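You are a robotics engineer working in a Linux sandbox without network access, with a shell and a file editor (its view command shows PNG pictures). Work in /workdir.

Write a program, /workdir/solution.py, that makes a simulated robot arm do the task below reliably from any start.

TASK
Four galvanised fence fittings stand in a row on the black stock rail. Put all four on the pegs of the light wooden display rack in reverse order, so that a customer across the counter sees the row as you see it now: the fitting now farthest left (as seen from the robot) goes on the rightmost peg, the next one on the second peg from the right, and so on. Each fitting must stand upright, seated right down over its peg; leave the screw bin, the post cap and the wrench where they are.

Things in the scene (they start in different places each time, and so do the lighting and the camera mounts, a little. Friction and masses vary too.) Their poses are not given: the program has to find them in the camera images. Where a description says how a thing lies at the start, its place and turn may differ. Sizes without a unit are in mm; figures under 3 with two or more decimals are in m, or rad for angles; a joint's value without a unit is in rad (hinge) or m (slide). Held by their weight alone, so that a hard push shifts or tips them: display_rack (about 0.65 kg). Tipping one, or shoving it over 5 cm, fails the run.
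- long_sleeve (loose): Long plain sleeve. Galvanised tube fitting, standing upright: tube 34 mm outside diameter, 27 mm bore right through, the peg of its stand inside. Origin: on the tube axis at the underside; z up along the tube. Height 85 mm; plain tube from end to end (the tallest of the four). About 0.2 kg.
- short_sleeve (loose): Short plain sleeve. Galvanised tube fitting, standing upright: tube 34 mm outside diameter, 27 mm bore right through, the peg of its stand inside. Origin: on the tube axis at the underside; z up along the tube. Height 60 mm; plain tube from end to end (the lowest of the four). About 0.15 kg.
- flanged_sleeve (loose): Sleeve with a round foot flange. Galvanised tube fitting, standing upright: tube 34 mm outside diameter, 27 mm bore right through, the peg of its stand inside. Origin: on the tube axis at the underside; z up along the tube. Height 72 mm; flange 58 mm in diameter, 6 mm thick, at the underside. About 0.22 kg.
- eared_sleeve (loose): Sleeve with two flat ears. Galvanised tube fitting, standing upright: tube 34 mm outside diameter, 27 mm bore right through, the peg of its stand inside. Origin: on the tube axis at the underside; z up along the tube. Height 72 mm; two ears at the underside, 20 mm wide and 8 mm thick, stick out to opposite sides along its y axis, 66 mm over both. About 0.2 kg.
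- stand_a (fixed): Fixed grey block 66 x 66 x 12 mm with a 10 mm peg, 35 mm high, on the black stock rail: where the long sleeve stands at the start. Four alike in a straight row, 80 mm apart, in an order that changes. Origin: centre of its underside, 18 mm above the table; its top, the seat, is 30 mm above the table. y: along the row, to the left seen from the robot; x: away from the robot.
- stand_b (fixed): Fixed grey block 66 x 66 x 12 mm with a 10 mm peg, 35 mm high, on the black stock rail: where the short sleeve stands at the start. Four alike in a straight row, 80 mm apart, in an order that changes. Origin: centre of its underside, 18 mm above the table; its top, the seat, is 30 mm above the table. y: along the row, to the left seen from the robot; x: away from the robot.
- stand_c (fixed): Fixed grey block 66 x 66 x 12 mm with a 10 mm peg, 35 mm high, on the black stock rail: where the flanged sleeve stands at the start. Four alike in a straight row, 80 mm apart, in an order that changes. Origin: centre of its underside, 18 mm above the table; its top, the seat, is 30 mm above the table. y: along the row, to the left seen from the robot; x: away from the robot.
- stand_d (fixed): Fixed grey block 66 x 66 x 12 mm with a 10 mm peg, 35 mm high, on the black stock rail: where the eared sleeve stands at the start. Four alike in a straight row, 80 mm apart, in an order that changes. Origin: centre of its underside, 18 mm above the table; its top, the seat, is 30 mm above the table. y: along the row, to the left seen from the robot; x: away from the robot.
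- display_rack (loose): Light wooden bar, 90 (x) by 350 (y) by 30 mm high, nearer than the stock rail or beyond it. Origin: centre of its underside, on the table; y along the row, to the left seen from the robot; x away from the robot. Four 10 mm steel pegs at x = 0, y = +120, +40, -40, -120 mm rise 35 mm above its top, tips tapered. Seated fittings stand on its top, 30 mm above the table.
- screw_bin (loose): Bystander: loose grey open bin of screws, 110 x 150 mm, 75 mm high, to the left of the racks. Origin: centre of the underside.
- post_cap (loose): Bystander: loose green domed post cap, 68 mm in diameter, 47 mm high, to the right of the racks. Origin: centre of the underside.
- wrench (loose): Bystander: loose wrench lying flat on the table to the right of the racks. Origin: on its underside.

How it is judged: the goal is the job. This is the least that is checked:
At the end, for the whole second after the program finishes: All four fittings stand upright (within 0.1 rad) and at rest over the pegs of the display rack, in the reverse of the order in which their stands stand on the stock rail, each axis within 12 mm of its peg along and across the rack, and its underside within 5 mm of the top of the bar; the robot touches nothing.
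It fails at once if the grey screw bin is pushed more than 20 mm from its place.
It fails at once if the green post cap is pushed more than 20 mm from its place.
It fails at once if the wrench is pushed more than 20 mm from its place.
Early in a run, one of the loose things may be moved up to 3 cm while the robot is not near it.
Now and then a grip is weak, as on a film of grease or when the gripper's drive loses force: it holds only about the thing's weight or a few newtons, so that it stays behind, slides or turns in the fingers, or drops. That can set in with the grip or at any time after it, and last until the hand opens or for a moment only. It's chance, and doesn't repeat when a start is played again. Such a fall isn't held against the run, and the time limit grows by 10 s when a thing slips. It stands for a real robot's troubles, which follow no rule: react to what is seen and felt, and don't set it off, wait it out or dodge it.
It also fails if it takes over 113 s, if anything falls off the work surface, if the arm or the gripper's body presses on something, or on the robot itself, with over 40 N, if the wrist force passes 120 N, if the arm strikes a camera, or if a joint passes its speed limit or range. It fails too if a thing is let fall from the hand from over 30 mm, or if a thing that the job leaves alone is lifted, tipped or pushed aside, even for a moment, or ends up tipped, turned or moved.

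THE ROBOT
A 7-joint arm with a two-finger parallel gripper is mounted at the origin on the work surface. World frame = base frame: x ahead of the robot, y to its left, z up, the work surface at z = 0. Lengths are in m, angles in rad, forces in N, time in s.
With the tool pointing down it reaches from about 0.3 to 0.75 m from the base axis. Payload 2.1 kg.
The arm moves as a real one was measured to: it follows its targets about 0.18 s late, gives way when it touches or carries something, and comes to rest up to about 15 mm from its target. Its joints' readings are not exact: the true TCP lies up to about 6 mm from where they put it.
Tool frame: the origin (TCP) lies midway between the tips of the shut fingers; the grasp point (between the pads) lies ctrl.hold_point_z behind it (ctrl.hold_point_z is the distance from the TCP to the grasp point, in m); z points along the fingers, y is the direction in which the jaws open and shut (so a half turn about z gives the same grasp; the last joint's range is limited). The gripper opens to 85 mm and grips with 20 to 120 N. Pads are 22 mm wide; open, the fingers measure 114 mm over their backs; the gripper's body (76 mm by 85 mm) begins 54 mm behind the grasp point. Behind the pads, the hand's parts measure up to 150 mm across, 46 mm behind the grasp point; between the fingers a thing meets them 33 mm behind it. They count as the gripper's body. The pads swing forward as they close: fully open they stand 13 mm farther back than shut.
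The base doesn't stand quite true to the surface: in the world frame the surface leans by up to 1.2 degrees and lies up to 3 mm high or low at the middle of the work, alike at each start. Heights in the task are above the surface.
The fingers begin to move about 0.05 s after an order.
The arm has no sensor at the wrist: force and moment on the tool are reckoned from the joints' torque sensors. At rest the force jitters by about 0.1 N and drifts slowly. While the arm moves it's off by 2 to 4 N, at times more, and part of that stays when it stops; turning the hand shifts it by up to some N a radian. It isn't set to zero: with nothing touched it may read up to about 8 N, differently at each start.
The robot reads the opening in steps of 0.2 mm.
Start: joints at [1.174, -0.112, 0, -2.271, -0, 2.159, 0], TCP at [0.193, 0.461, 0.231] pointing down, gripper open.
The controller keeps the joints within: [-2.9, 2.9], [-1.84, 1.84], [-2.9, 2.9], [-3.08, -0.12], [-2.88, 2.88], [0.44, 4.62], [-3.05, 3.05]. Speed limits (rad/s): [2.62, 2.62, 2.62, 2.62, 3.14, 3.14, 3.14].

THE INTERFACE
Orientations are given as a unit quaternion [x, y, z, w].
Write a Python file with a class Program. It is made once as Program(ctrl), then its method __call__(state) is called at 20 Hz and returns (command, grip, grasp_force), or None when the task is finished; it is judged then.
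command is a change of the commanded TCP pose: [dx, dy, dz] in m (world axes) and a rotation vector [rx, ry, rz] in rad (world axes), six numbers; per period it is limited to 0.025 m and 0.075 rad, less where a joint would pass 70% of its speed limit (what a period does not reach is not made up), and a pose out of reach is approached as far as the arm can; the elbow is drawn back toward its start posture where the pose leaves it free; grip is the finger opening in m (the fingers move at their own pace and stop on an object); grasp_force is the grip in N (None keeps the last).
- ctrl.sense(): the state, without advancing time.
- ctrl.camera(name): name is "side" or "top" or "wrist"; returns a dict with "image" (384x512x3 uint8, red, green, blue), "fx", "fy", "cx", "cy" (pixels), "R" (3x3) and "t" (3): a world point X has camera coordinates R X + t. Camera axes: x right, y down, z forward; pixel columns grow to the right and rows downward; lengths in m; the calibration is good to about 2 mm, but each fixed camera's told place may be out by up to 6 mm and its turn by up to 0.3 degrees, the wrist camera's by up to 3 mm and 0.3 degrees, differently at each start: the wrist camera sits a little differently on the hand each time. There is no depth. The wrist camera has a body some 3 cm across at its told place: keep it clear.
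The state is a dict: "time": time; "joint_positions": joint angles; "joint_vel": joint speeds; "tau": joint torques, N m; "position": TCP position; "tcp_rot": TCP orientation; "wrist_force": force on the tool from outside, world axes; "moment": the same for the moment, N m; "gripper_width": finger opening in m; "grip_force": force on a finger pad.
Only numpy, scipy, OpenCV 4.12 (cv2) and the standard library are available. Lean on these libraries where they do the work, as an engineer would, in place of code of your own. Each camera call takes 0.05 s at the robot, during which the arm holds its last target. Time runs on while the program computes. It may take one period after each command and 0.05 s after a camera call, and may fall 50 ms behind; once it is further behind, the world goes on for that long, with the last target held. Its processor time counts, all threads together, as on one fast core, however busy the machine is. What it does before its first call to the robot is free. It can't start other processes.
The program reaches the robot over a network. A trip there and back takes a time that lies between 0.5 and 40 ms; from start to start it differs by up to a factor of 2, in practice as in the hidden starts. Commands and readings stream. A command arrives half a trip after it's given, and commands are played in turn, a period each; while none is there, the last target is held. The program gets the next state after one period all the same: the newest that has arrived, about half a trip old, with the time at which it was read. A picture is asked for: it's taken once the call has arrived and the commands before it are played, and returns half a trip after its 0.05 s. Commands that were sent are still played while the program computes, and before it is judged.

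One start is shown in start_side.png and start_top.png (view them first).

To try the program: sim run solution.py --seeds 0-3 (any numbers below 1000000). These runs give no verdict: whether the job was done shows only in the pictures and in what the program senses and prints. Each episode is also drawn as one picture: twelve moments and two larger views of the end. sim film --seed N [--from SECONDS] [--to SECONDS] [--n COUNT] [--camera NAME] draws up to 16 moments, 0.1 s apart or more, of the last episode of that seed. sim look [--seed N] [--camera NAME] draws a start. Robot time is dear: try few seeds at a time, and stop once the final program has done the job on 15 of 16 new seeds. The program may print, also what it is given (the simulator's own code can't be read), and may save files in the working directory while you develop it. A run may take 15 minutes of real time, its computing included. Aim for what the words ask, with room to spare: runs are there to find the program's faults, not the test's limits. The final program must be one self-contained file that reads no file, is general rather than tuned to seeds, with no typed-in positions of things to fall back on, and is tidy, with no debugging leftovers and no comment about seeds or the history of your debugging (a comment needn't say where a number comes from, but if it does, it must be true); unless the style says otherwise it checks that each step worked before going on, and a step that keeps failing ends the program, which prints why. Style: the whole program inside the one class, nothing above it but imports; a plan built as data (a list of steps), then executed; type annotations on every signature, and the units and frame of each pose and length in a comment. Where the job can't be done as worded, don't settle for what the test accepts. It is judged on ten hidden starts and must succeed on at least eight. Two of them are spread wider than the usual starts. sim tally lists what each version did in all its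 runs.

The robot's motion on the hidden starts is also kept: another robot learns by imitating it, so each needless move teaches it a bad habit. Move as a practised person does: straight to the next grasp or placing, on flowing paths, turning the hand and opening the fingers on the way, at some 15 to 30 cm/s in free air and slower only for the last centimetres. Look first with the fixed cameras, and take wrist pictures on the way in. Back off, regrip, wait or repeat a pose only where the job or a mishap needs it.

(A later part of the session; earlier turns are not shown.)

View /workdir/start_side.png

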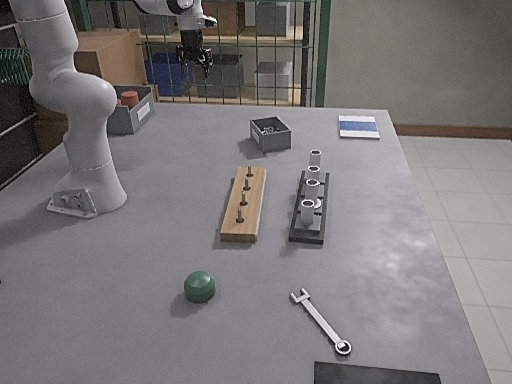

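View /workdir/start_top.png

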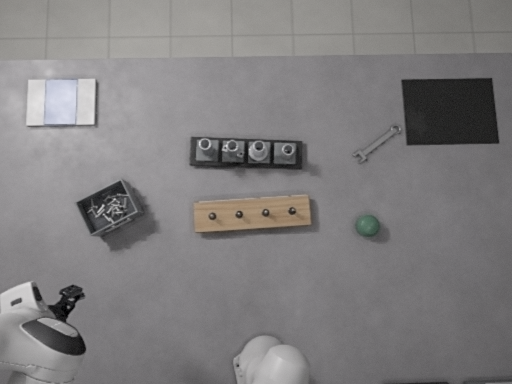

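```bash
cd /workdir; cp solution.py v1.py; cat > solution.py <<'E'
from itertools import product
from typing import Any, Callable, Generator, Iterator, Optional, Sequence

import cv2
import numpy as np
from scipy.spatial.transform import Rotation


class Program:
    """Moves four fence fittings from the stock rail to the display rack, in reverse order.

    Lengths are in m, angles in rad, times in s and forces in N. Points, directions and turns are
    in the world frame unless a comment names another. A pose is that of the TCP in the world
    frame: [x, y, z] in m, then a rotation vector in rad, counted from the start orientation.
    """

    Record = dict[str, Any]
    Command = tuple[np.ndarray, float, float]  # change of pose (m, rad), opening (m), grip (N)
    Action = Generator[Command, None, Optional[str]]  # returns what went wrong, or None
    Look = tuple[Callable[[], bool], Callable[[Record], Optional[str]]]  # when, and what for

    UP = np.array([0.0, 0.0, 1.0])
    PERIOD = 0.05  # s
    TRIES = 4  # failures of one step that end the program

    # The things, in m
    ROW = (0.12, 0.04, -0.04, -0.12)  # stands and pegs along their bar's y axis, left to right
    BAR = (0.045, 0.175)  # half width and half length of rack and rail
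    STAND = 0.033  # half width of a stand
    BLOCK = 0.012  # thickness of a stand
    SEAT = 0.030  # top of a stand or of the rack, above the table
    PEG = 0.035  # tip of a peg above its seat
    DISC = 0.012  # radius of the dark disc at the foot of a rack peg
    HEIGHTS = (0.060, 0.072, 0.085)  # of the fittings; the middle one has a flange or ears
    BORE, TUBE = 0.0132, 0.0166  # radii at which the inner and outer edge of a rim show

    # The robot
    OPEN = 0.066  # m, finger opening round an upright fitting
    NARROW = 0.050  # m, finger opening round a fallen one
    DEPTH = 0.038  # m, TCP below the rim of a gripped fitting
    FORCE = 60.0  # N, grip
    WEAK = 12.0  # N, a pad force below this is no grip
    SPEED = 0.27  # m/s in free air
    ACCEL = 0.8  # m/s^2
    LAG = np.array([0.27, 0.23, 0.28, 0.30, 0.30, 0.35])  # s, along and about world x, y, z

    def __init__(self, ctrl: Any) -> None:
        cv2.setNumThreads(1)
        self.ctrl = ctrl
        self.random = np.random.default_rng(0)
        self.rim_outline = np.concatenate([self._circle(self.BORE, 24), self._circle(self.TUBE, 36)])
        # A bar has a "centre" (m, world, at seat level) and a "yaw" (rad, about world z).
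        self.rail: Program.Record = {}
        self.rack: Program.Record = {}
        # A fitting "is" stocked, held, seated, lost, fallen or upright. Once seen, it has a "rim"
        # (centre of its top, m) and an "axis" (foot to rim): tool frame while held, else world.
        self.fittings = [{"stand": i, "peg": len(self.ROW) - 1 - i, "is": "stocked", "height": self.HEIGHTS[1]}
                         for i in range(len(self.ROW))]
        self.state = ctrl.sense()
        self.home = self._turn()
        wrist = ctrl.camera("wrist")
        self.mount = {"R": wrist["R"] @ self.home.as_matrix(),  # wrist camera in the tool frame, m
                      "eye": self.home.inv().apply(-wrist["R"].T @ wrist["t"] - self._tcp())}
        self.middle = 0.0  # m, tool y at which the wrist camera sees a gripped rim
        self.overview: Program.Record = {}  # the top camera's picture of the start
        self.wanted = self._pose(self._tcp(), self.home)  # pose on the path now
        self.before = self.wanted.copy()  # the same, one command earlier
        self.goal = self.wanted.copy()  # pose at the end of the path
        self.sent = self.wanted.copy()  # pose that the controller has as its target
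        self.expected = np.tile(self.wanted, (3, 1))  # poses: stages of a model of the arm's lag
        self.trim = np.zeros(6)  # change of pose that makes up for friction and sag
        self.usual_trim = {False: np.zeros(6), True: np.zeros(6)}  # by whether the hand is shut
        self.clock = self.state["time"]
        self.loads = [self.state["wrist_force"][2]]  # N, upward force on the tool, last second
        self.pace = 1.0  # share of the path's planned speed
        self.grip = self.OPEN
        self.run = self._execute(self._plan())

    def __call__(self, state: Record) -> Optional[Command]:
        self.state = state
        self.loads = self.loads[-19:] + [state["wrist_force"][2]]
        return next(self.run, None)

    # ---------------------------------------------------------------- the plan

    def _plan(self) -> list[Record]:
        """A step runs if its fitting is as 'when' says; after a failure the plan resumes at 'retry'."""
        plan = [{"name": "survey the table", "do": self._survey, "retry": 0}]
        for number, fitting in enumerate(self.fittings, 1):
            shared = {"fitting": fitting, "retry": len(plan)}
            plan += [
                {"name": f"find fitting {number}", "do": self._find, "when": ["lost"], **shared},
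                {"name": f"stand fitting {number} up", "do": self._stand_up, "when": ["fallen"], **shared},
                {"name": f"pick fitting {number}", "do": self._pick, "when": ["stocked", "upright"], **shared},
                {"name": f"seat fitting {number}", "do": self._place, "when": ["held"], **shared},
            ]
        return plan + [{"name": "withdraw", "do": self._withdraw, "retry": len(plan)}]

    def _execute(self, plan: list[Record]) -> Iterator[Command]:
        failures = [0] * len(plan)
        index = 0
        while index < len(plan):
            step, trouble = plan[index], None
            if "fitting" not in step:
                trouble = yield from step["do"]()
            elif step["fitting"]["is"] in step["when"]:
                trouble = yield from step["do"](step["fitting"])
            if trouble is None:
                index += 1
                continue
            failures[index] += 1
            print(f"{self.state['time']:.1f} s, {step['name']}: {trouble}")
            if failures[index] == self.TRIES:
                print(f"Stopping: '{step['name']}' failed {self.TRIES} times; the last time, {trouble}.")
                return
            index = step["retry"]
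        print("All four fittings are seated.")

    # ---------------------------------------------------------------- the steps

    def _survey(self) -> Action:
        """Finds both bars with the top camera."""
        self.overview = self._look("top")
        self.rack, self.rail = self._find_bar("rack"), self._find_bar("rail")
        yield self._drive()
        if self.rack["score"] < 0.06:
            return "the display rack is not in sight"
        return "the stock rail is not in sight" if self.rail["score"] < 0.12 else None

    def _pick(self, fitting: Record) -> Action:
        """Grips a standing fitting from above, aiming by wrist pictures on the way in."""
        if fitting["is"] == "stocked":
            fitting.update(rim=self._seat(self.rail, fitting["stand"]) + fitting["height"] * self.UP, axis=self.UP)
            turn = self._down(self.rail["yaw"])
        else:
            turn = self._upright_grasp(fitting)
        sightings = []

        def grasp() -> np.ndarray:
            return self._pose(fitting["rim"] - turn.apply([0, self.middle, -self.DEPTH]), turn)

        def aim(view: Program.Record) -> Optional[str]:
            see = self._see_on_stand if fitting["is"] == "stocked" else self._see_upright
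            sightings.append(see(view, fitting))
            self.goal = grasp()
            return "it is not where it should stand" if sightings == [False, False] else None

        self.grip = self.OPEN
        path = self._arch(grasp()[:3], self.rail["centre"][2] + 0.135, 0.055 * fitting["axis"])
        looks = [(lambda: self._gap() < 0.075, aim), (lambda: self._gap() < 0.025, aim)]
        trouble = (yield from self._travel(path, grasp(), looks)) or (yield from self._close())
        if trouble:
            fitting["is"] = "lost"
            return trouble
        self._take(fitting)
        rim, _, score = self._match(self._look("wrist") | self.mount, self.rim_outline, fitting["rim"], 0.008)
        if score > 0.2:
            fitting["rim"], self.middle = rim, rim[1]
        return None

    def _place(self, fitting: Record) -> Action:
        """Carries the held fitting to its peg, lowers it until it bears, and lets go."""
        start, peg = self.wanted.copy(), fitting["peg"]
        lifted = self._tcp()[2] + 0.006  # m, world z
        sightings = []

        def check_lift(view: Program.Record) -> Optional[str]:
            weak = self._see_slide(view, fitting) > 0.005 or self.state["grip_force"] < self.WEAK
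            return "it slides in the fingers" if weak else None

        def aim(view: Program.Record) -> Optional[str]:
            self._see_slide(view, fitting)
            sightings.append(self._see_peg(view, peg))
            self.goal = self._over_peg(fitting)
            return "its peg is not in sight" if sightings == [False, False] else None

        goal = self._over_peg(fitting)
        path = self._arch(goal[:3], max(start[2], goal[2]) + 0.11, 0.065 * self.UP)
        looks = [(lambda: self._gap() < 0.125, aim), (lambda: self._gap() < 0.035, aim)]
        if start[2] < goal[2] + 0.1:
            looks.insert(0, (lambda: self._tcp()[2] > lifted, check_lift))
        trouble = yield from self._travel(path, goal, looks, entry=self.PEG + 0.008)
        if trouble and not sightings and self._holding():
            yield from self._put_back(fitting, start)
            return trouble
        trouble = trouble or (yield from self._touch_down())
        if not self._holding():
            return self._lose(fitting)
        proud = self._tcp()[2] - self.goal[2]  # m above the expected seat
        if trouble or proud > 0.012:
            yield from self._move(self.goal + np.r_[0.15 * self.UP, 0, 0, 0])
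            return trouble or "it stops short of its seat"
        yield from self._open(fitting, self.OPEN)
        self.rack["centre"] += np.clip(proud, -0.005, 0.005) * self.UP
        fitting["is"] = "seated" if self._see_seated(self._look("wrist"), fitting) else "lost"
        return None if fitting["is"] == "seated" else "it is not seen standing over its peg"

    def _withdraw(self) -> Action:
        """Lifts the open hand clear of the row."""
        clear = self.rack["centre"][2] + max(self.HEIGHTS)  # m, world z
        yield from self._move(np.r_[self.wanted[:2], clear + 0.03, self.wanted[3:]])
        return None if self._tcp()[2] > clear else "the hand is not clear of the fittings"

    # ---------------------------------------------------------------- after a slip

    def _put_back(self, fitting: Record, pose: np.ndarray) -> Iterator[Command]:
        """Sets a sliding fitting down at the pose in which it was gripped, for a new grip."""
        yield from self._travel(self._arch(pose[:3], self.wanted[2], 0.05 * self.UP), pose)
        yield from self._hold(0.6, lambda: self._pressed(4.0) or not self._holding())
        yield from self._open(fitting, self.OPEN)

    def _find(self, fitting: Record) -> Action:
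        """Looks for a lost fitting: on its stand, on its peg, then all round where it was let go."""
        self.grip = self.OPEN
        self.wanted[2] = max(self.wanted[2], self._tcp()[2])
        yield from self._hold(0.5)
        view = self._look("wrist")
        for place, see in (("stocked", self._see_on_stand), ("seated", self._see_seated)):
            if see(view, fitting):
                fitting["is"] = place
                return None
        centre = fitting["rim"]
        for height, radius in ((0.27, 0.20), (0.18, 0.06)):  # m: world z of the TCP, area searched
            views = []
            for angle in self.random.uniform(0, 2 * np.pi) + np.arange(3) * 2 * np.pi / 3:
                spot = centre[:2] + [0.02 + 0.07 * np.cos(angle), 0.03 + 0.045 * np.sin(angle)]
                spot *= np.clip(np.linalg.norm(spot), 0.33, 0.72) / np.linalg.norm(spot)
                yield from self._move(self._pose(np.r_[spot, height], self._down(0.0)))
                views.append(self._search_view(self._look("wrist")))
            centre, axis, score = self._search(views, centre, radius, fitting["height"])
        if score < 0.3:
            return "it is not in sight"
        axis = self.UP if abs(axis[2]) > 0.99 else axis * np.copysign(1, axis[2])
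        fitting.update({"rim": centre + axis * fitting["height"] / 2, "axis": axis,
                        "is": "upright" if axis[2] > 0.75 else "fallen"})
        return None

    def _stand_up(self, fitting: Record) -> Action:
        """Lays a fallen fitting on a free spot, regrips it at a slant and turns it onto its foot."""
        for stage in (self._grip_fallen, self._lay_out, self._tip_upright):
            trouble = yield from stage(fitting)
            if trouble:
                self._lose(fitting)
                return trouble
        return None

    def _grip_fallen(self, fitting: Record) -> Action:
        point, turn = self._fallen_grasp(fitting)
        self.grip = self.NARROW
        path = self._arch(point, self.wanted[2], turn.apply([0, 0, -0.10]))
        trouble = (yield from self._travel(path, self._pose(point, turn))) or (yield from self._close())
        if not trouble:
            self._take(fitting)
        return trouble

    def _lay_out(self, fitting: Record) -> Action:
        """Lays the held fitting across the line from the base, and tells its rim from its foot."""
        spot = self._free_spot()
        turn = self._down(np.arctan2(spot[1], spot[0]))
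        axis = turn.apply(fitting["axis"])
        turn = self._swing(axis, axis * [1, 1, 0]) * turn
        centre = fitting["rim"] - fitting["axis"] * fitting["height"] / 2  # tool frame
        goal = self._pose(spot + (self.TUBE + 0.01) * self.UP - turn.apply(centre), turn)
        looks = [(lambda: self._gap() < 0.03, lambda view: self._see_ends(view, fitting))]
        trouble = yield from self._travel(self._arch(goal[:3], 0.18, 0.08 * self.UP, 0.11), goal, looks)
        trouble = trouble or (yield from self._touch_down(0.04))
        if not trouble:
            yield from self._open(fitting, self.OPEN)
        return trouble

    def _tip_upright(self, fitting: Record) -> Action:
        """Grips the laid-out fitting with the hand leaning over its rim, then turns it a quarter turn."""
        axis = fitting["axis"] * [1, 1, 0] / np.hypot(*fitting["axis"][:2])
        hold = 0.024  # m from the rim to where the pads cross the axis
        point = fitting["rim"] - hold * axis
        plumb = self._down(np.arctan2(point[1], point[0]))
        eighth = Rotation.from_rotvec(np.cross(axis, self.UP) * np.pi / 4)
        pads = np.array([0, 0, -0.014])  # m, tool frame: that crossing
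        turn = eighth.inv() * plumb
        yield from self._move(self._pose(point + 0.008 * self.UP - turn.apply(pads), turn))
        trouble = yield from self._touch_down(0.04)
        if trouble:
            return trouble
        table = self._tcp()[2] - 0.003  # m, world z: the corners of the open pads touch it
        self.wanted[2] = self.goal[2] = table + 0.011
        trouble = yield from self._close()
        if trouble:
            return trouble
        fitting.update(rim=np.r_[fitting["rim"][:2], table + self.TUBE], axis=axis)
        self._take(fitting)
        turn = eighth * plumb
        goal = self._pose(np.r_[point[:2], table + fitting["height"]] - turn.apply(fitting["rim"]), turn)
        yield from self._move(goal + np.r_[0.05 * self.UP, 0, 0, 0])
        trouble = yield from self._travel(np.array([self.wanted[:3], goal[:3]]), goal)
        trouble = trouble or (yield from self._touch_down())
        if trouble:
            return trouble
        yield from self._open(fitting, self.OPEN)
        fitting.update({"axis": self.UP, "is": "upright"})
        yield from self._move(self._pose(fitting["rim"] + 0.04 * self.UP, plumb))
        return None

    def _upright_grasp(self, fitting: Record) -> Rotation:
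        """The hand's turn for a fitting that stands off its stand, clear of what is round it."""
        lean = self._swing(self.UP, fitting["axis"])
        yaws = np.arctan2(fitting["rim"][1], fitting["rim"][0]) + np.array([0, -1, 1, -2, 2, -3, -4, -5]) * np.pi / 8
        point = fitting["rim"] - self.DEPTH * fitting["axis"]
        return min((lean * self._down(yaw) for yaw in yaws), key=lambda turn: self._clash(point, turn, self.OPEN))

    def _fallen_grasp(self, fitting: Record) -> tuple[np.ndarray, Rotation]:
        """TCP point (m) and turn with the jaws across a lying tube, clear of what is round it."""
        axis = fitting["axis"]
        centre = fitting["rim"] - axis * fitting["height"] / 2
        least = np.arctan2(centre[1], centre[0]) - 2.3  # rad; a half turn from here suits the last joint
        plumb = self._down(least + (np.arctan2(axis[1], axis[0]) - np.pi / 2 - least) % np.pi)
        room = fitting["height"] / 2 - (0.022 if fitting["height"] == self.HEIGHTS[1] else 0.01)
        options = []
        for roll, along, aside, deep in product(np.linspace(-0.6, 0.6, 7), np.linspace(-room, room, 7),
                                                (-0.003, 0, 0.003), (0.010, 0.005)):
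            turn = plumb * Rotation.from_euler("x", roll)
            point = centre + along * axis + turn.apply([0, aside, deep])
            effort = 0.02 * abs(roll) + 0.3 * abs(along) + 2 * abs(aside) - 2 * deep
            options.append((self._clash(point, turn, self.NARROW) + effort, point, turn))
        return min(options, key=lambda option: option[0])[1:]

    def _clash(self, point: np.ndarray, turn: Rotation, opening: float) -> float:
        """How deep (m, summed over points on the hand) a TCP point and turn put the hand into things."""
        finger = opening / 2
        slices = [(0.003, 0.014, finger - 0.001, finger + 0.011), (0.025, 0.014, finger, finger + 0.018),
                  (0.045, 0.022, finger, finger + 0.032), (0.065, 0.024, 0.02, 0.075),
                  (0.073, 0.042, 0.0, 0.047), (0.1, 0.042, 0.0, 0.07)]  # m, tool: -z, half x, least and most y
        hand = [(x * half, side * y, -back) for back, half, near, far in slices
                for x, side, y in product(np.linspace(-1, 1, 5), (-1, 1), (near, (near + far) / 2, far))]
        points = point + turn.apply(hand)
        floor = self._ground(points)
        for fitting, (bar, key, there) in product(self.fittings, ((self.rail, "stand", "stocked"),
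                                                                  (self.rack, "peg", "seated"))):
            seat = self._seat(bar, fitting[key])
            radius, height = (0.024, max(self.HEIGHTS)) if fitting["is"] == there else (0.008, self.PEG)
            floor[np.linalg.norm((points - seat)[:, :2], axis=1) < radius] = seat[2] + height
        beyond_reach = np.linalg.norm((point + turn.apply([0, 0, -0.26]))[:2]) - 0.75
        return float(np.maximum(floor - points[:, 2], 0).sum() + 10 * max(beyond_reach, 0))

    def _ground(self, points: np.ndarray) -> np.ndarray:
        """World z (m) of the table, rail, stand or rack under each point."""
        floor = np.full(points.shape[:-1], (self.rail["centre"][2] + self.rack["centre"][2]) / 2 - self.SEAT)
        for bar in (self.rack, self.rail):
            local = np.abs((points - bar["centre"]) @ Rotation.from_euler("z", bar["yaw"]).as_matrix())
            whole, stands = self._footprint(local[..., 0], local[..., 1])
            floor[whole] = bar["centre"][2] - self.BLOCK * (bar is self.rail)
            floor[stands] = bar["centre"][2]
        return floor

    # ---------------------------------------------------------------- the hand

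    def _close(self) -> Action:
        """Shuts the fingers once the hand is at its goal; they must stop on a tube and press it."""
        yield from self._hold(0.7, lambda: np.linalg.norm(self._tcp() - self.goal[:3]) < 0.005)
        if np.linalg.norm(self._tcp() - self.goal[:3]) > 0.014:
            return "the hand is held up on its way in"
        self.usual_trim[False] = self.trim.copy()
        self.grip = 0.0
        widths = [self.state["gripper_width"]]
        while len(widths) < 5 or widths[-2] - widths[-1] > 0.002:
            yield self._drive(touching=True)
            widths.append(self.state["gripper_width"])
        yield from self._hold(0.2, lambda: self.state["grip_force"] > self.WEAK)
        if not 0.026 < self.state["gripper_width"] < 0.040:
            return "the fingers did not close on the tube"
        return None if self.state["grip_force"] > self.WEAK else "the grip is weak"

    def _open(self, fitting: Record, opening: float) -> Iterator[Command]:
        """Stops pressing down and opens the fingers (m) until they are off the tube."""
        self.usual_trim[True] = self.trim.copy()
        self.wanted[2] = max(self.wanted[2], self._tcp()[2])
        self.grip = opening
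        self._lose(fitting)
        yield from self._hold(1.0, lambda: self.state["gripper_width"] > 0.038)

    def _holding(self) -> bool:
        return self.grip == 0 and self.state["gripper_width"] > 0.022

    def _pressed(self, force: float) -> bool:
        """Whether something has begun to push the tool up with this force (N)."""
        return self.loads[-1] - np.median(self.loads) > force

    def _take(self, fitting: Record) -> None:
        """Notes a fitting as held: its rim and axis go into the tool frame, midway between the pads."""
        back = self._turn().inv()
        rim, axis = back.apply(fitting["rim"] - self._tcp()), back.apply(fitting["axis"]) * [1, 0, 1]
        fitting.update({"rim": np.r_[rim[0], self.middle, rim[2]], "axis": axis / np.linalg.norm(axis), "is": "held"})

    def _lose(self, fitting: Record) -> str:
        """Notes a fitting as out of the hand and yet to be seen, near its last place in the world frame."""
        if fitting["is"] == "held":
            turn = self._turn()
            fitting.update(rim=self._tcp() + turn.apply(fitting["rim"]), axis=turn.apply(fitting["axis"]))
        fitting["is"] = "lost"
        return "it slipped out of the fingers"

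    def _over_peg(self, fitting: Record) -> np.ndarray:
        """The pose in which the held fitting stands plumb and seated over its peg."""
        turn = self._down(self.rack["yaw"])
        turn = self._swing(turn.apply(fitting["axis"]), self.UP) * turn
        foot = fitting["rim"] - fitting["height"] * fitting["axis"]  # tool frame
        return self._pose(self._seat(self.rack, fitting["peg"]) - turn.apply(foot), turn)

    # ---------------------------------------------------------------- geometry

    def _tcp(self) -> np.ndarray:
        return np.array(self.state["position"])

    def _turn(self) -> Rotation:
        return Rotation.from_quat(self.state["tcp_rot"])

    def _pose(self, point: np.ndarray, turn: Rotation) -> np.ndarray:
        return np.r_[point, (turn * self.home.inv()).as_rotvec()]

    def _gap(self) -> float:
        """Level distance (m) from the TCP to its goal."""
        return float(np.linalg.norm(self._tcp()[:2] - self.goal[:2]))

    @staticmethod
    def _down(yaw: float) -> Rotation:
        """The hand pointing down, its jaws across a row that is turned by yaw (rad)."""
        return Rotation.from_euler("xz", [np.pi, yaw + np.pi / 2])

    @staticmethod
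    def _swing(source: np.ndarray, target: np.ndarray) -> Rotation:
        """The shortest turn from one direction to another."""
        return Rotation.align_vectors([target], [source])[0]

    def _seat(self, bar: Record, index: int) -> np.ndarray:
        """The foot (m) of a bar's peg."""
        return bar["centre"] + self.ROW[index] * np.array([-np.sin(bar["yaw"]), np.cos(bar["yaw"]), 0])

    def _anchor(self, bar: Record, index: int, seat: np.ndarray, yaw: float) -> None:
        """Places a bar by its yaw (rad) and the foot (m) of one peg, as the wrist camera saw them."""
        bar.update(yaw=yaw, anchored=True)
        bar["centre"] = bar["centre"] + seat - self._seat(bar, index)

    def _footprint(self, x: np.ndarray, y: np.ndarray) -> tuple[np.ndarray, np.ndarray]:
        """Which points (unsigned, m, bar frame) are over the bar, and which over its stands."""
        stands = np.abs(np.abs(y - (self.ROW[0] + self.ROW[1]) / 2) - self.ROW[1]) < self.STAND
        return (x < self.BAR[0]) & (y < self.BAR[1]), (x < self.STAND) & stands

    # ---------------------------------------------------------------- motion

    def _arch(self, end: np.ndarray, top: float, approach: np.ndarray, rise: float = 0.055) -> np.ndarray:
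        """TCP points (m): back along the fingers by rise, over world z = top, in from end + approach."""
        start = self.wanted[:3]
        if np.linalg.norm((end - start)[:2]) < 0.012:
            return np.array([start, end])
        u = np.linspace(0, 1, 30)[:, None]
        parts, inner = [start[None]], end + approach
        over_end = np.r_[inner[:2], max(top, inner[2])]

        def corner(low: np.ndarray, apex: np.ndarray, other: np.ndarray) -> np.ndarray:
            level = apex + (other - apex) * 0.09 / max(np.linalg.norm(other - apex), 0.18)
            return (1 - u) ** 2 * low + 2 * u * (1 - u) * apex + u**2 * level

        over_start = start
        if start[2] < top - 0.01:
            outer = start + self._turn().apply([0, 0, -min(rise, (top - start[2]) * 2 / 3)])
            over_start = np.r_[outer[:2], top]
            parts.append(corner(outer, over_start, over_end))
        return np.concatenate(parts + [corner(inner, over_end, over_start)[::-1], end[None]])

    def _move(self, goal: np.ndarray) -> Iterator[Command]:
        """Goes up and across to a pose in free air, and lets the arm catch up."""
        yield from self._travel(self._arch(goal[:3], goal[2], np.zeros(3)), goal)
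        yield from self._hold(0.3)

    def _travel(self, path: np.ndarray, goal: np.ndarray, looks: Sequence[Look] = (), entry: float = 0.0) -> Action:
        """Follows a path to a pose, with wrist pictures on the way; ends early on landing.

        The last 'entry' m of the path are begun only when the hand is lined up over the goal.
        """
        looks, lined_up, last = list(looks), entry == 0, self._tcp()
        for left in self._follow(path, goal):
            if self.grip == 0 and not self._holding():
                return "it slipped out of the fingers"
            if self.wanted[2] < self._tcp()[2] and self._pressed(9.0 if left < 0.05 else 18.0):
                self.wanted[2] = self._tcp()[2]
                return None
            if not lined_up:
                soon = self._tcp() + 2 * (self._tcp() - last) - self.goal[:3]
                lined_up = not looks and self._gap() < 0.007 and np.hypot(*soon[:2]) < 0.004
                self.pace, last = float(np.clip((left - entry) / 0.02, 0.02, 1)), self._tcp()
            if lined_up:
                self.pace = min(1.0, self.pace + 0.35)
            if looks and looks[0][0]():
                yield self._drive(early=True)
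                trouble = looks.pop(0)[1](self._look("wrist"))
                if trouble:
                    return trouble
            else:
                yield self._drive()
        return None

    def _follow(self, path: np.ndarray, goal: np.ndarray) -> Iterator[float]:
        """Moves the wanted pose along a path, blending in changes of self.goal; yields the way left (m)."""
        run = np.r_[0, np.cumsum(np.linalg.norm(np.diff(path, axis=0), axis=1))]
        s, ds = np.linspace(0, max(run[-1], 0.008), 120, retstep=True)
        points = np.stack([np.interp(s, run, c) for c in path.T], axis=1)
        share = np.clip((s - min(0.04, s[-1] / 4)) / max(s[-1] - 0.11, s[-1] / 2), 0, 1)
        turns = self.wanted[3:] + np.outer(share**2 * (3 - 2 * share), goal[3:] - self.wanted[3:])
        bend = np.linalg.norm(np.gradient(np.gradient(points, ds, axis=0), ds, axis=0), axis=1)  # 1/m
        twist = np.linalg.norm(np.gradient(turns, ds, axis=0), axis=1)  # rad/m
        landing = (0.035 if self.grip == 0 else 0.06) + 1.8 * (s[-1] - s)  # m/s
        speed = np.minimum.reduce([np.sqrt(self.ACCEL / (bend + 1e-6)), 1.0 / (twist + 1e-6), landing])
        speed = np.r_[0, np.minimum(speed[1:], self.SPEED)]
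        speed = np.sqrt(np.min(speed**2 + 2 * self.ACCEL * np.abs(s[:, None] - s), axis=1))
        times = np.r_[0, np.cumsum(2 * ds / (speed[1:] + speed[:-1]))]
        self.goal, self.pace = goal.copy(), 1.0
        shift = np.zeros((2, 6))  # change of the goal, smoothed twice
        now, last = 0.0, self.state["time"] - self.PERIOD
        while now < times[-1] or np.linalg.norm((self.goal - self.wanted)[:3]) > 0.001:
            now += self.pace * np.clip(self.state["time"] - last, self.PERIOD / 2, 3 * self.PERIOD)
            last = self.state["time"]
            shift[0] += 0.45 * (self.goal - goal - shift[0])
            shift[1] += 0.45 * (shift[0] - shift[1])
            self.wanted = np.array([np.interp(now, times, c) for c in (*points.T, *turns.T)]) + shift[1]
            yield float(s[-1] - np.interp(now, times, s))

    def _touch_down(self, reach: float = 0.022) -> Action:
        """Creeps down until the hand's load bears, at most reach (m) below the goal."""
        while not self._pressed(4.0):
            if self.grip == 0 and not self._holding():
                return "it slipped out of the fingers"
            if self.wanted[2] < self.goal[2] - reach:
                return "nothing is felt underneath"
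            self.wanted[2] -= 0.028 * self.PERIOD
            yield self._drive(touching=True)
        return None

    def _hold(self, limit: float, until: Callable[[], bool] = lambda: False) -> Iterator[Command]:
        """Keeps the wanted pose until something is so, for limit (s) at most."""
        end = self.state["time"] + limit
        while self.state["time"] < end and not until():
            yield self._drive(touching=True)

    def _drive(self, early: bool = False, touching: bool = False) -> Command:
        """The command for the wanted pose, trimmed by how the arm strays from its expected lag.

        'early' leads by half the pause of a picture to come; 'touching' leaves the height untrimmed.
        """
        dt = float(np.clip(self.state["time"] - self.clock, 0.02, 0.4))
        self.clock = self.state["time"]
        for source in np.linspace(self.before, self.wanted, 8, endpoint=False):
            self.expected += (np.vstack([source, self.expected[:-1]]) - self.expected) * (dt / 8) / (self.LAG / 3)
        error = self.expected[-1] - self._pose(self._tcp(), self._turn())
        rate = (self.expected[-2] - self.expected[-1]) / (self.LAG / 3)  # m/s and rad/s
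        haste = np.hypot(np.hypot(*rate[:2]), rate * [0, 0, 1, 1, 1, 1]) / [0.06, 0.06, 0.05, 0.1, 0.1, 0.1]
        trust = 1 / (1 + haste**2)
        self.trim += (1 - trust[0]) * (self.usual_trim[self.grip == 0] - self.trim) * 2.5 * self.PERIOD
        trust[2] *= not touching
        limit = np.repeat([0.016, 0.05], 3)
        self.trim = np.clip(self.trim + np.repeat([2.8, 1.5], 3) * trust * error * min(dt, 0.1), -limit, limit)
        step = self.wanted + self.trim + 0.35 * trust * error - self.sent
        step += early * (self.wanted - self.before) * 0.04 / max(dt, self.PERIOD)
        step /= max(1.0, np.linalg.norm(step[:3]) / 0.024, np.linalg.norm(step[3:]) / 0.07)
        twist = Rotation.from_rotvec(self.sent[3:] + step[3:]) * Rotation.from_rotvec(self.sent[3:]).inv()
        self.sent += step
        self.before = self.wanted.copy()
        return np.r_[step[:3], twist.as_rotvec()], self.grip, self.FORCE

    # ---------------------------------------------------------------- the top camera

    def _plan_view(self, corner: np.ndarray, cell: float, size: tuple[int, int]) -> np.ndarray:
        """The overview redrawn on the level plane through corner (m): columns along x, rows along y."""
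        lens = self.overview["K"] @ self.overview["R"]
        to_image = np.c_[lens[:, :2] * cell, lens @ (corner - self.overview["eye"])]
        return cv2.warpPerspective(self.overview["image"], to_image, size, borderMode=cv2.BORDER_REPLICATE,
                                   flags=cv2.INTER_LINEAR | cv2.WARP_INVERSE_MAP).astype(np.float32)

    def _find_bar(self, kind: str) -> Record:
        """Finds the "rack" as a wood-coloured oblong, or the "rail" as a black frame round four stands."""
        cell, corner = 0.003, np.array([0.15, -0.5, self.SEAT - self.BLOCK / 2 * (kind == "rail")])  # m
        plan = self._plan_view(corner, cell, (270, 334))
        grey = plan.mean(axis=2)
        plan = np.log(grey + 20) if kind == "rail" else (plan[..., 0] - plan[..., 2]) / (grey + 10)
        x, y = np.meshgrid(np.arange(-48, 49) * cell, np.arange(-70, 71) * cell)

        def match(yaw: float) -> tuple[float, float, tuple[int, int]]:
            u, v = np.abs(np.cos(yaw) * x + np.sin(yaw) * y), np.abs(np.cos(yaw) * y - np.sin(yaw) * x)
            whole, stands = self._footprint(u, v)
            around = self._footprint(u - 0.012, v - 0.012)[0] & ~whole
            areas = [(0.5, around), (0.5, stands), (-1, whole & ~stands)] if kind == "rail" else [(1, whole), (-1, around)]
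            template = sum(weight * area / area.sum() for weight, area in areas).astype(np.float32)
            _, score, _, at = cv2.minMaxLoc(cv2.matchTemplate(plan, template, cv2.TM_CCORR))
            return score, yaw, at

        rough = max(map(match, np.linspace(-0.56, 0.56, 15)))[1]
        score, yaw, at = max(map(match, rough + np.linspace(-0.045, 0.045, 7)))
        centre = np.r_[corner[:2] + cell * np.array(at) - [x[0, 0], y[0, 0]], self.SEAT]
        return {"centre": centre, "yaw": yaw, "score": score, "anchored": False}

    def _free_spot(self) -> np.ndarray:
        """A point (m) of bare table within easy reach, with room round it for the leaning hand."""
        cell, corner = 0.005, np.array([-0.1, -0.75, 0.0])  # m
        plan = cv2.GaussianBlur(self._plan_view(corner, cell, (200, 300)), (0, 0), 1.0).astype(np.uint8)
        room = cell * cv2.distanceTransform(255 - cv2.Canny(plan, 30, 60), cv2.DIST_L2, 5)
        x, y = np.meshgrid(corner[0] + cell * np.arange(200), corner[1] + cell * np.arange(300))
        worth = np.minimum(room, 0.19) - 0.05 * np.hypot(x - self._tcp()[0], y - self._tcp()[1])
        worth[(np.abs(np.hypot(x, y) - 0.48) > 0.1) | (np.abs(np.arctan2(y, x)) > 1.2)] = -1
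        return np.array([x.flat[worth.argmax()], y.flat[worth.argmax()], 0.0])

    # ---------------------------------------------------------------- the wrist camera

    def _see_on_stand(self, view: Record, fitting: Record) -> bool:
        """Measures a fitting's stand, then its rim and its height; False if it does not stand there."""
        stand = fitting["stand"]
        outline = np.concatenate([self._box(self.STAND, self.STAND, y - self.ROW[stand]) for y in self.ROW])
        guess = self._seat(self.rail, stand)
        reach, depth = (0.008, 0.006) if self.rail["anchored"] else (0.024, 0.012)
        seat, yaw, score = self._match(view, outline, guess, reach, depth, self.rail["yaw"], 0.03)
        if score > 0.3:
            if not self.rack["anchored"]:
                self.rack["centre"] += seat - guess  # the top camera errs alike for both bars
            self._anchor(self.rail, stand, seat, yaw)
        seat = self._seat(self.rail, stand)
        rim, _, score = self._match(view, self.rim_outline, seat + self.HEIGHTS[1] * self.UP, 0.016, 0.018)
        if score < 0.4 or np.linalg.norm((rim - seat)[:2]) > 0.013:
            return False
        fitting.update(rim=rim, height=min(self.HEIGHTS, key=lambda height: abs(rim[2] - seat[2] - height)))
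        return True

    def _see_upright(self, view: Record, fitting: Record) -> bool:
        """Measures the rim of a fitting that stands off its stand."""
        outline = self.rim_outline @ self._swing(self.UP, fitting["axis"]).as_matrix().T
        rim, _, score = self._match(view, outline, fitting["rim"], 0.02, 0.012)
        if score > 0.4:
            fitting["rim"] = rim
        return score > 0.4

    def _see_seated(self, view: Record, fitting: Record) -> bool:
        """Whether a fitting's rim shows over its peg, at the height it has when seated."""
        above = self._seat(self.rack, fitting["peg"]) + fitting["height"] * self.UP
        rim, _, score = self._match(view, self.rim_outline, above, 0.011, 0.002)
        return score > 0.27 and np.linalg.norm((rim - above)[:2]) < 0.011

    def _see_peg(self, view: Record, peg: int) -> bool:
        """Places the rack by the discs of its free pegs; looks wider if it has been moved."""
        free = [self._circle(self.DISC, 32, y - self.ROW[peg]) for y in self.ROW[:peg + 1]]
        outline = np.concatenate(free + [self._box(*self.BAR, -self.ROW[peg])])
        for reach in (0.008, 0.045):
            seat, yaw, _ = self._match(view, outline, self._seat(self.rack, peg), reach, 0.0, self.rack["yaw"], 0.05)
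            shown = [i for i, disc in enumerate(free) if self._match(view, disc, seat, 0.003, 0.0, yaw)[2] > 0.5]
            if len(shown) > 1:
                seat, yaw, _ = self._match(view, np.concatenate([free[i] for i in shown]), seat, 0.004, 0.005, yaw, 0.03)
            elif shown == [peg]:
                seat, yaw = self._match(view, free[peg], seat, 0.003)[0], self.rack["yaw"]
            else:
                continue
            self._anchor(self.rack, peg, seat, yaw)
            return True
        return False

    def _see_slide(self, view: Record, fitting: Record) -> float:
        """How far (m) the held fitting has slid down since it was last seen; moves its rim to match."""
        slides = np.arange(-0.002, 0.04, 0.0005)
        scores = self._score(view | self.mount, self.rim_outline, fitting["rim"], -np.outer(slides, fitting["axis"]))
        if scores.max() < max(0.25, scores[slides < 0.002].max() + 0.08):
            return 0.0
        fitting["rim"] = fitting["rim"] - slides[scores.argmax()] * fitting["axis"]
        return float(slides[scores.argmax()])

    def _see_ends(self, view: Record, fitting: Record) -> None:
        """Swaps the ends of a fitting held crosswise if its foot was taken for its rim."""
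        return None

    # ---------------------------------------------------------------- outlines in pictures

    def _look(self, camera: str) -> Record:
        """Takes a picture; adds the camera's matrix "K", its place "eye" (m) and the "edges"."""
        view = dict(self.ctrl.camera(camera))
        view["K"] = np.array([[view["fx"], 0, view["cx"]], [0, view["fy"], view["cy"]], [0, 0, 1]])
        view["eye"] = -view["R"].T @ view["t"]
        view["edges"] = self._edges(view["image"], 0.03, 0.8)
        return view

    @staticmethod
    def _edges(image: np.ndarray, faint: float, blur: float) -> np.ndarray:
        """Cosine and sine of twice each pixel's edge direction, fading where the contrast is faint."""
        red = cv2.GaussianBlur(cv2.log(image[..., 0].astype(np.float32) + 20), (0, 0), blur)
        gx, gy = cv2.Sobel(red, -1, 1, 0, scale=1 / 8), cv2.Sobel(red, -1, 0, 1, scale=1 / 8)
        power = gx * gx + gy * gy + faint**2
        return cv2.GaussianBlur(cv2.merge([(gy * gy - gx * gx) / power, -2 * gx * gy / power]), (0, 0), blur)

    @staticmethod
    def _circle(radius: float, count: int, y: float = 0.0, z: float = 0.0) -> np.ndarray:
        """An outline, which is pairs of point (m) and tangent in a thing's frame: a circle round (0, y, z)."""
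        a = np.linspace(0, 2 * np.pi, count, endpoint=False)
        return np.stack([radius * np.c_[np.cos(a), np.sin(a), 0 * a] + [0, y, z], np.c_[-np.sin(a), np.cos(a), 0 * a]], 1)

    @staticmethod
    def _box(half_x: float, half_y: float, y: float) -> np.ndarray:
        """The outline of a level rectangle round (0, y, 0), in m in a thing's frame."""
        sides = [[(k * half_x, y + v, 0), (0, 1, 0)] for k in (-1, 1) for v in np.arange(0.0055 - half_y, half_y, 0.011)]
        ends = [[(u, y + k * half_y, 0), (1, 0, 0)] for k in (-1, 1) for u in np.arange(0.0055 - half_x, half_x, 0.011)]
        return np.array(sides + ends)

    @staticmethod
    def _score(view: Record, outline: np.ndarray, origin: np.ndarray, shifts: np.ndarray) -> np.ndarray:
        """How well (up to 1) an outline lies along edges at origin + each shift (m, the view's frame)."""
        lens = view["K"] @ view["R"]
        points = (outline[:, 0] + origin - view["eye"]) @ lens.T
        ahead = points + 1e-3 * outline[:, 1] @ lens.T
        pixels = points[:, :2] / points[:, 2:]
        inside = np.all((pixels > 0) & (pixels < view["edges"].shape[1::-1]), axis=1)
        if inside.sum() < 24:
            return np.zeros(len(shifts))
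        along = (ahead[:, :2] / ahead[:, 2:] - pixels)[inside]
        angle = 2 * np.arctan2(along[:, 1], along[:, 0])
        u, v, w = np.float32(lens @ shifts.T)[:, :, None] + np.float32(points[inside].T)[:, None]
        found = cv2.remap(view["edges"], u / w, v / w, cv2.INTER_LINEAR).reshape(len(shifts), -1)
        return found @ np.float32(np.c_[np.cos(angle), np.sin(angle)].ravel()) / len(angle)

    def _match(self, view: Record, outline: np.ndarray, origin: np.ndarray, reach: float, depth: float = 0.0,
               yaw: float = 0.0, swing: float = 0.0) -> tuple[np.ndarray, float, float]:
        """The best origin (m, the view's frame), yaw (rad) and score of an outline, on ever finer grids.

        It is sought within reach (m) sideways, depth (m) in z along the line of sight, and swing (rad).
        """
        step, z_step = 0.0015, min(0.006, depth) or 1.0
        for shares in ([0], np.linspace(-1, 1, 5), np.linspace(-0.3, 0.3, 5)):
            sight = (origin - view["eye"]) / (origin - view["eye"])[2]
            n, m = round(reach / step), round(depth / z_step)
            grid = np.mgrid[-n:n + 1, -n:n + 1, -m:m + 1].reshape(3, -1).T
            shifts = grid @ np.array([[step, 0, 0], [0, step, 0], z_step * sight])
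            yaws = np.unique(yaw + swing * np.array(shares))
            turns = Rotation.from_euler("z", yaws[:, None]).as_matrix()
            scores = np.array([self._score(view, outline @ turn.T, origin, shifts) for turn in turns])
            i, j = np.unravel_index(scores.argmax(), scores.shape)
            origin, yaw = origin + shifts[j], float(yaws[i])
            reach, depth, step, z_step = step, z_step * (depth > 0), step / 3, z_step / 3
        return origin, yaw, float(scores.max())

    # ---------------------------------------------------------------- a tube in any attitude

    def _search_view(self, view: Record) -> Record:
        """Adds what the search needs to a picture, with the rail's own edges played down."""
        colour = cv2.GaussianBlur(view["image"].astype(np.float32), (0, 0), 1.5)
        grey = colour.mean(axis=2)
        wooden = (colour[..., 0] - colour[..., 2]) / (grey + 10) - 0.15
        view["not metal"] = np.clip(5 * np.maximum(wooden, 0.65 - grey / np.median(grey)), 0, 1)
        boxes = [((self.STAND, self.STAND), y, z) for y in self.ROW for z in (0, -self.BLOCK)]
        weight = np.ones_like(grey)
        for half, y, z in boxes + [(self.BAR, 0, -self.BLOCK), (self.BAR, 0, -self.SEAT)]:  # m, rail frame
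            corners = [(i * half[0], y + j * half[1], z) for i, j in ((1, 1), (1, -1), (-1, -1), (-1, 1))]
            corners = self.rail["centre"] + Rotation.from_euler("z", self.rail["yaw"]).apply(corners)
            rays = (corners - view["eye"]) @ (view["K"] @ view["R"]).T
            cv2.polylines(weight, [np.int32(np.round(rays[:, :2] / rays[:, 2:]))], True, 0.4, 4)
        view["sharp"] = self._edges(view["image"], 0.02, 0.8) * weight[..., None]
        view["soft"] = cv2.GaussianBlur(view["sharp"], (0, 0), 1.5)
        view["sheen"] = self._edges(view["image"], 0.01, 1.5)
        return view

    def _search(self, views: list[Record], near: np.ndarray, radius: float,
                length: float) -> tuple[np.ndarray, np.ndarray, float]:
        """Centre (m), axis and score of the resting tube that best fits three views, within radius (m) of near."""
        taken = [self._seat(self.rail, f["stand"]) for f in self.fittings if f["is"] == "stocked"]
        taken += [self._seat(self.rack, f["peg"]) for f in self.fittings if f["is"] == "seated"]

        def rate(tubes: np.ndarray, edges: str) -> np.ndarray:
            fits = np.sort([np.maximum(self._tube_fit(view, edges, tubes, length), 0) for view in views], axis=0)
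            air = self._air_under(tubes, length)
            scores = [0.2, 0.4, 0.4] @ fits - 15 * np.maximum(-air - 0.005, 0) - 8 * np.maximum(air - 0.014, 0)
            for seat in taken:
                scores[np.linalg.norm(tubes[:, :2] - seat[:2], axis=1) < 0.026] = 0
            return scores

        spots = np.mgrid[-radius:radius:0.005, -radius:radius:0.005].reshape(2, -1).T
        spots = near[:2] + spots[np.hypot(*spots.T) < radius]
        slopes = ((0.0, np.pi, 14), (0.45, 2 * np.pi, 24), (0.9, 2 * np.pi, 16), (np.pi / 2, 1, 1))
        axes = [(np.cos(a) * np.cos(slope), np.sin(a) * np.cos(slope), np.sin(slope))
                for slope, span, count in slopes for a in np.arange(count) * span / count]
        tubes = np.c_[np.repeat(spots, len(axes), axis=0), np.tile(np.c_[np.zeros(len(axes)), axes], (len(spots), 1))]
        tubes[:, 2] -= self._air_under(tubes, length)
        scores = np.concatenate([rate(part, "soft") for part in np.array_split(tubes, len(tubes) // 4000)])
        rounds = ((600, 0.003), (300, 0.003), (100, 0.002), (50, 0.002), (20, 0.001), (10, 0.0005))
        for keep, spread in sorted(rounds * 2, reverse=True):
            jitter = self.random.normal(size=(keep, 40, 6)) * spread * [1, 1, 2, 30, 30, 50]
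            jitter[:, 0] = 0
            trials = tubes[np.argsort(-scores)[:keep], None] + jitter
            trials[..., 3:] /= np.linalg.norm(trials[..., 3:], axis=2, keepdims=True)
            rated = rate(trials.reshape(-1, 6), "soft" if keep > 100 else "sharp").reshape(keep, -1)
            tubes, scores = trials[np.arange(keep), rated.argmax(axis=1)], rated.max(axis=1)
        return tubes[scores.argmax(), :3], tubes[scores.argmax(), 3:], float(scores.max())

    def _air_under(self, tubes: np.ndarray, length: float) -> np.ndarray:
        """The least gap (m) under each tube, given as a row of centre (m) and axis."""
        axes = tubes[:, 3:]
        down = axes * axes[:, 2:] - self.UP + [1e-6, 0, 0]
        keel = tubes[:, :3] + self.TUBE * down / np.linalg.norm(down, axis=1, keepdims=True)
        points = keel[:, None] + axes[:, None] * np.linspace(-0.5, 0.5, 7)[:, None] * length
        return (points[..., 2] - self._ground(points)).min(axis=1)

    def _tube_fit(self, view: Record, edges: str, tubes: np.ndarray, length: float) -> np.ndarray:
        """How well each tube's two sides, two ends, and its bore or its lengthwise sheen show in a view."""
        def lines(shares: Sequence[float], count: int) -> np.ndarray:
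            return np.array([[(self.TUBE * np.sqrt(1 - k * k), self.TUBE * k, z), self.UP]
                             for k in shares for z in np.linspace(-0.4, 0.4, count) * length])

        # Outlines in the tube's frame: z along it to its nearer end, x toward the camera
        far = self._circle(self.TUBE, 14, z=-length / 2)
        parts = [lines([-1], 8), lines([1], 8), self._circle(self.TUBE, 14, z=length / 2), far[far[:, 0, 0] > 0],
                 self._circle(self.BORE, 10, z=length / 2), lines([-0.6, -0.2, 0.2, 0.6], 3)]
        outline, starts = np.float32(np.concatenate(parts)), np.cumsum([len(part) for part in parts[:-1]])
        sight = view["eye"] - tubes[:, :3]
        facing = np.sum(tubes[:, 3:] * sight, axis=1) / np.linalg.norm(sight, axis=1)
        z = tubes[:, 3:] * np.copysign(1, facing)[:, None]
        y = np.cross(z, sight)
        y /= np.linalg.norm(y, axis=1, keepdims=True) + 1e-9
        lens = np.float32(np.stack([np.cross(y, z), y, z, -sight], 1) @ (view["K"] @ view["R"]).T).transpose(2, 0, 1).copy()
        u, v, w = lens[..., :3] @ outline[:, 0].T + lens[..., 3:]
        du, dv, dw = lens[..., :3] @ outline[:, 1].T
        u, v = u / w, v / w
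        du, dv, n = du - u * dw, dv - v * dw, starts[-1]
        found = np.concatenate([cv2.remap(view[edges], u[:, :n], v[:, :n], cv2.INTER_LINEAR),
                                cv2.remap(view["sheen"], u[:, n:], v[:, n:], cv2.INTER_LINEAR)], axis=1)
        along = (found[..., 0] * (du * du - dv * dv) + found[..., 1] * 2 * du * dv) / (du * du + dv * dv + 1e-9)
        *border, bore, sheen = (part.mean(axis=1) for part in np.split(along, starts, axis=1))
        sheen -= 1.5 * cv2.remap(view["not metal"], u[:, n:], v[:, n:], cv2.INTER_NEAREST).mean(axis=1)
        within = facing**2 * np.minimum(bore, border[2]) + (1 - facing**2) * sheen
        return 0.5 * np.mean(border, axis=0) + 0.2 * np.min(border, axis=0) + 0.3 * within
E
python3 - <<'E'
h=open('/workdir/hooks.py').read()
h=h.replace("def _match(s,view,o,p,yaw,*a):\n        r=super()._match(view,o,p,yaw,*a)","def _match(s,view,o,p,*a):\n        r=super()._match(view,o,p,*a)")
h+='''    def _search(s,*a):
        r=super()._search(*a); print(' %.1f search'%s.state['time'],len(s.V),r[0]*1e3,(r[1]*100).round(),round(r[2],2))
        pickle.dump(('D',(len(s.V),a[1:],r,dict(s.rack),dict(s.rail),[dict(f) for f in s.fittings])),s.f); return r
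    def _see_ends(s,v,f):
        a=f['axis'].copy(); pickle.dump(('E',(len(s.V)-1,dict(f),s.mount)),s.f); r=super()._see_ends(v,f); print(' ends',len(s.V)-1,f['height'],a*100,f['axis']*100); return r
    def _fallen_grasp(s,f):
        r=super()._fallen_grasp(f); print(' grasp',r[0]*1e3,r[1].apply([0,0,100]),'clash %.3f'%s._clash(*r,s.NARROW)); return r
    def _free_spot(s):
        r=super()._free_spot(); print(' spot',r*1e3); return r
'''
open('/workdir/hooks.py','w').write(h)
E
sed -i "s/'D':\[\]}/'D':[],'E':[]}/" lg.py
cat > h_drop.py <<'E'
    def _place(s,f):
        t0=s.state['time']; k=int(abs(s.V[0]['t'][0])*1e9); rng=np.random.default_rng(k+f['stand']); td=rng.uniform(.6,1.8)
        go=(f['stand']+k)%2==0 and 'dropped' not in f; f['dropped']=1
        for_=super()._place(f); n=0
        while True:
            try: c=next(for_)
            except StopIteration as e: return e.value
            if go and s.state['time']>t0+td and n<3:
                n+=1; c=(c[0],.045,c[2])
            yield c
E
python3 - <<'E'
import sys; sys.path.insert(0,'/workdir')
from solution import *
import pickle,glob
c=pickle.load(open(sorted(glob.glob('/workdir/data/start*'))[0],'rb'))['top']
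class C:
    def camera(s,n): return c
p=Program.__new__(Program);p.ctrl=C();p.state={'position':[.55,0,.2]};T=[]
for f in sorted(glob.glob('/workdir/looks/top*'))[:24]:
    c['image']=cv2.imread(f)[...,::-1].copy();v=p.overview=p._look('t');s=p._free_spot();q=v['K']@v['R']@(s-v['eye']);q=q[:2]/q[2]
    T.append(cv2.resize(cv2.circle(c['image'].copy(),(int(q[0]),int(q[1])),62,(255,0,0),2),None,fx=.6,fy=.6))
cv2.imwrite('/workdir/m.png',np.vstack([np.hstack(T[i:i+6]) for i in range(0,24,6)])[...,::-1])
E
sh go.sh 13-14 h_drop.py
```

View /workdir/m.png

```text
seed 13: ran (61.98 s, 10.78 s of it while the program computed)
  peaks (forces smoothed over 0.04 s; joint_speed as a share of its limit): {'wrist_N': 4.17, 'joint_speed': 0.69}
  printed:
    log /workdir/data/run_338678.pkl
    5.5 s, seat fitting 1: it slipped out of the fingers
     9.9 search 11 [249.3 -22.1  17.2] [87. 49.  2.] 0.47
     15.6 search 14 [250.6 -24.3  15.6] [-87. -49.  -1.] 0.49
     grasp [250.6 -24.3   5.6] [   0.   -0. -100.] clash 0.000
    19.1 s, stand fitting 1 up: the hand is held up on its way in
     24.2 search 18 [249.2 -28.9  16.8] [89. 45. -2.] 0.45
     29.7 search 21 [250.3 -25.1  17.8] [-86. -50.  -6.] 0.48
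     grasp [250.3 -25.1   7.8] [   0.   -0. -100.] clash 0.000
    33.1 s, stand fitting 1 up: the hand is held up on its way in
     38.4 search 25 [245.1 -23.9  16.2] [-86. -50.   0.] 0.51
     43.7 search 28 [249.9 -25.9  17.5] [85. 53.  1.] 0.47
     grasp [249.9 -25.9   7.5] [   0.   -0. -100.] clash 0.000
    47.1 s, stand fitting 1 up: the hand is held up on its way in
     52.0 search 32 [250.  -34.9  15.8] [-89. -46.  -1.] 0.49
     57.2 search 35 [249.4 -26.5  15.8] [-87. -50.   0.] 0.52
     grasp [249.4 -26.5   5.8] [   0.   -0. -100.] clash 0.000
    60.6 s, stand fitting 1 up: the hand is held up on its way in
    Stopping: 'stand fitting 1 up' failed 4 times; the last time, the hand is held up on its way in.
seed 14: ran (117.71 s, 10.54 s of it while the program computed)
  peaks (forces smoothed over 0.04 s; joint_speed as a share of its limit): {'wrist_N': 9.47, 'joint_speed': 0.68}
  printed:
    log /workdir/data/run_184566.pkl
    4.6 s, seat fitting 1: it slipped out of the fingers
     8.9 search 9 [588.8 201.5  28.7] [88. 41. 24.] 0.52
     14.8 search 12 [587.8 203.1  29.9] [89. 41. 22.] 0.52
     grasp [587.8 203.1  19.9] [   0.   -0. -100.] clash 0.000
     spot [225. 310.   0.]
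    18.5 s, stand fitting 1 up: it slipped out of the fingers
     23.4 search 16 [590.5 201.2  28.2] [88. 42. 21.] 0.54
     29.1 search 19 [588.9 202.7  29.4] [88. 41. 24.] 0.5
     grasp [588.9 202.7  19.4] [   0.   -0. -100.] clash 0.001
     spot [225. 310.   0.]
    32.8 s, stand fitting 1 up: it slipped out of the fingers
     37.8 search 23 [590.5 200.3  29.5] [88. 43. 18.] 0.54
     43.7 search 26 [589.  202.7  31.4] [87. 41. 28.] 0.55
     grasp [589.  202.7  21.4] [   0.   -0. -100.] clash 0.000
     spot [225. 310.   0.]
     ends 26 0.085 [ 95.9   0.  -28.2] [ 95.9   0.  -28.2]
    76.2 s, seat fitting 3: it slipped out of the fingers
     80.9 search 51 [352.5 120.5  13.8] [100.  -9.   1.] 0.54
     86.7 search 54 [351.6 124.7  16.2] [100.  -7.   3.] 0.51
     grasp [351.6 124.7   6.2] [  -0.   -0. -100.] clash 0.000
     spot [225. 310.   0.]
     ends 54 0.06 [100.    0.   -2.7] [100.    0.   -2.7]
    All four fittings are seated.
seed 13 drawn, picture: /workdir/pics/film_19_13.png
seed 14 drawn, picture: /workdir/pics/film_19_14.png
2 run
```

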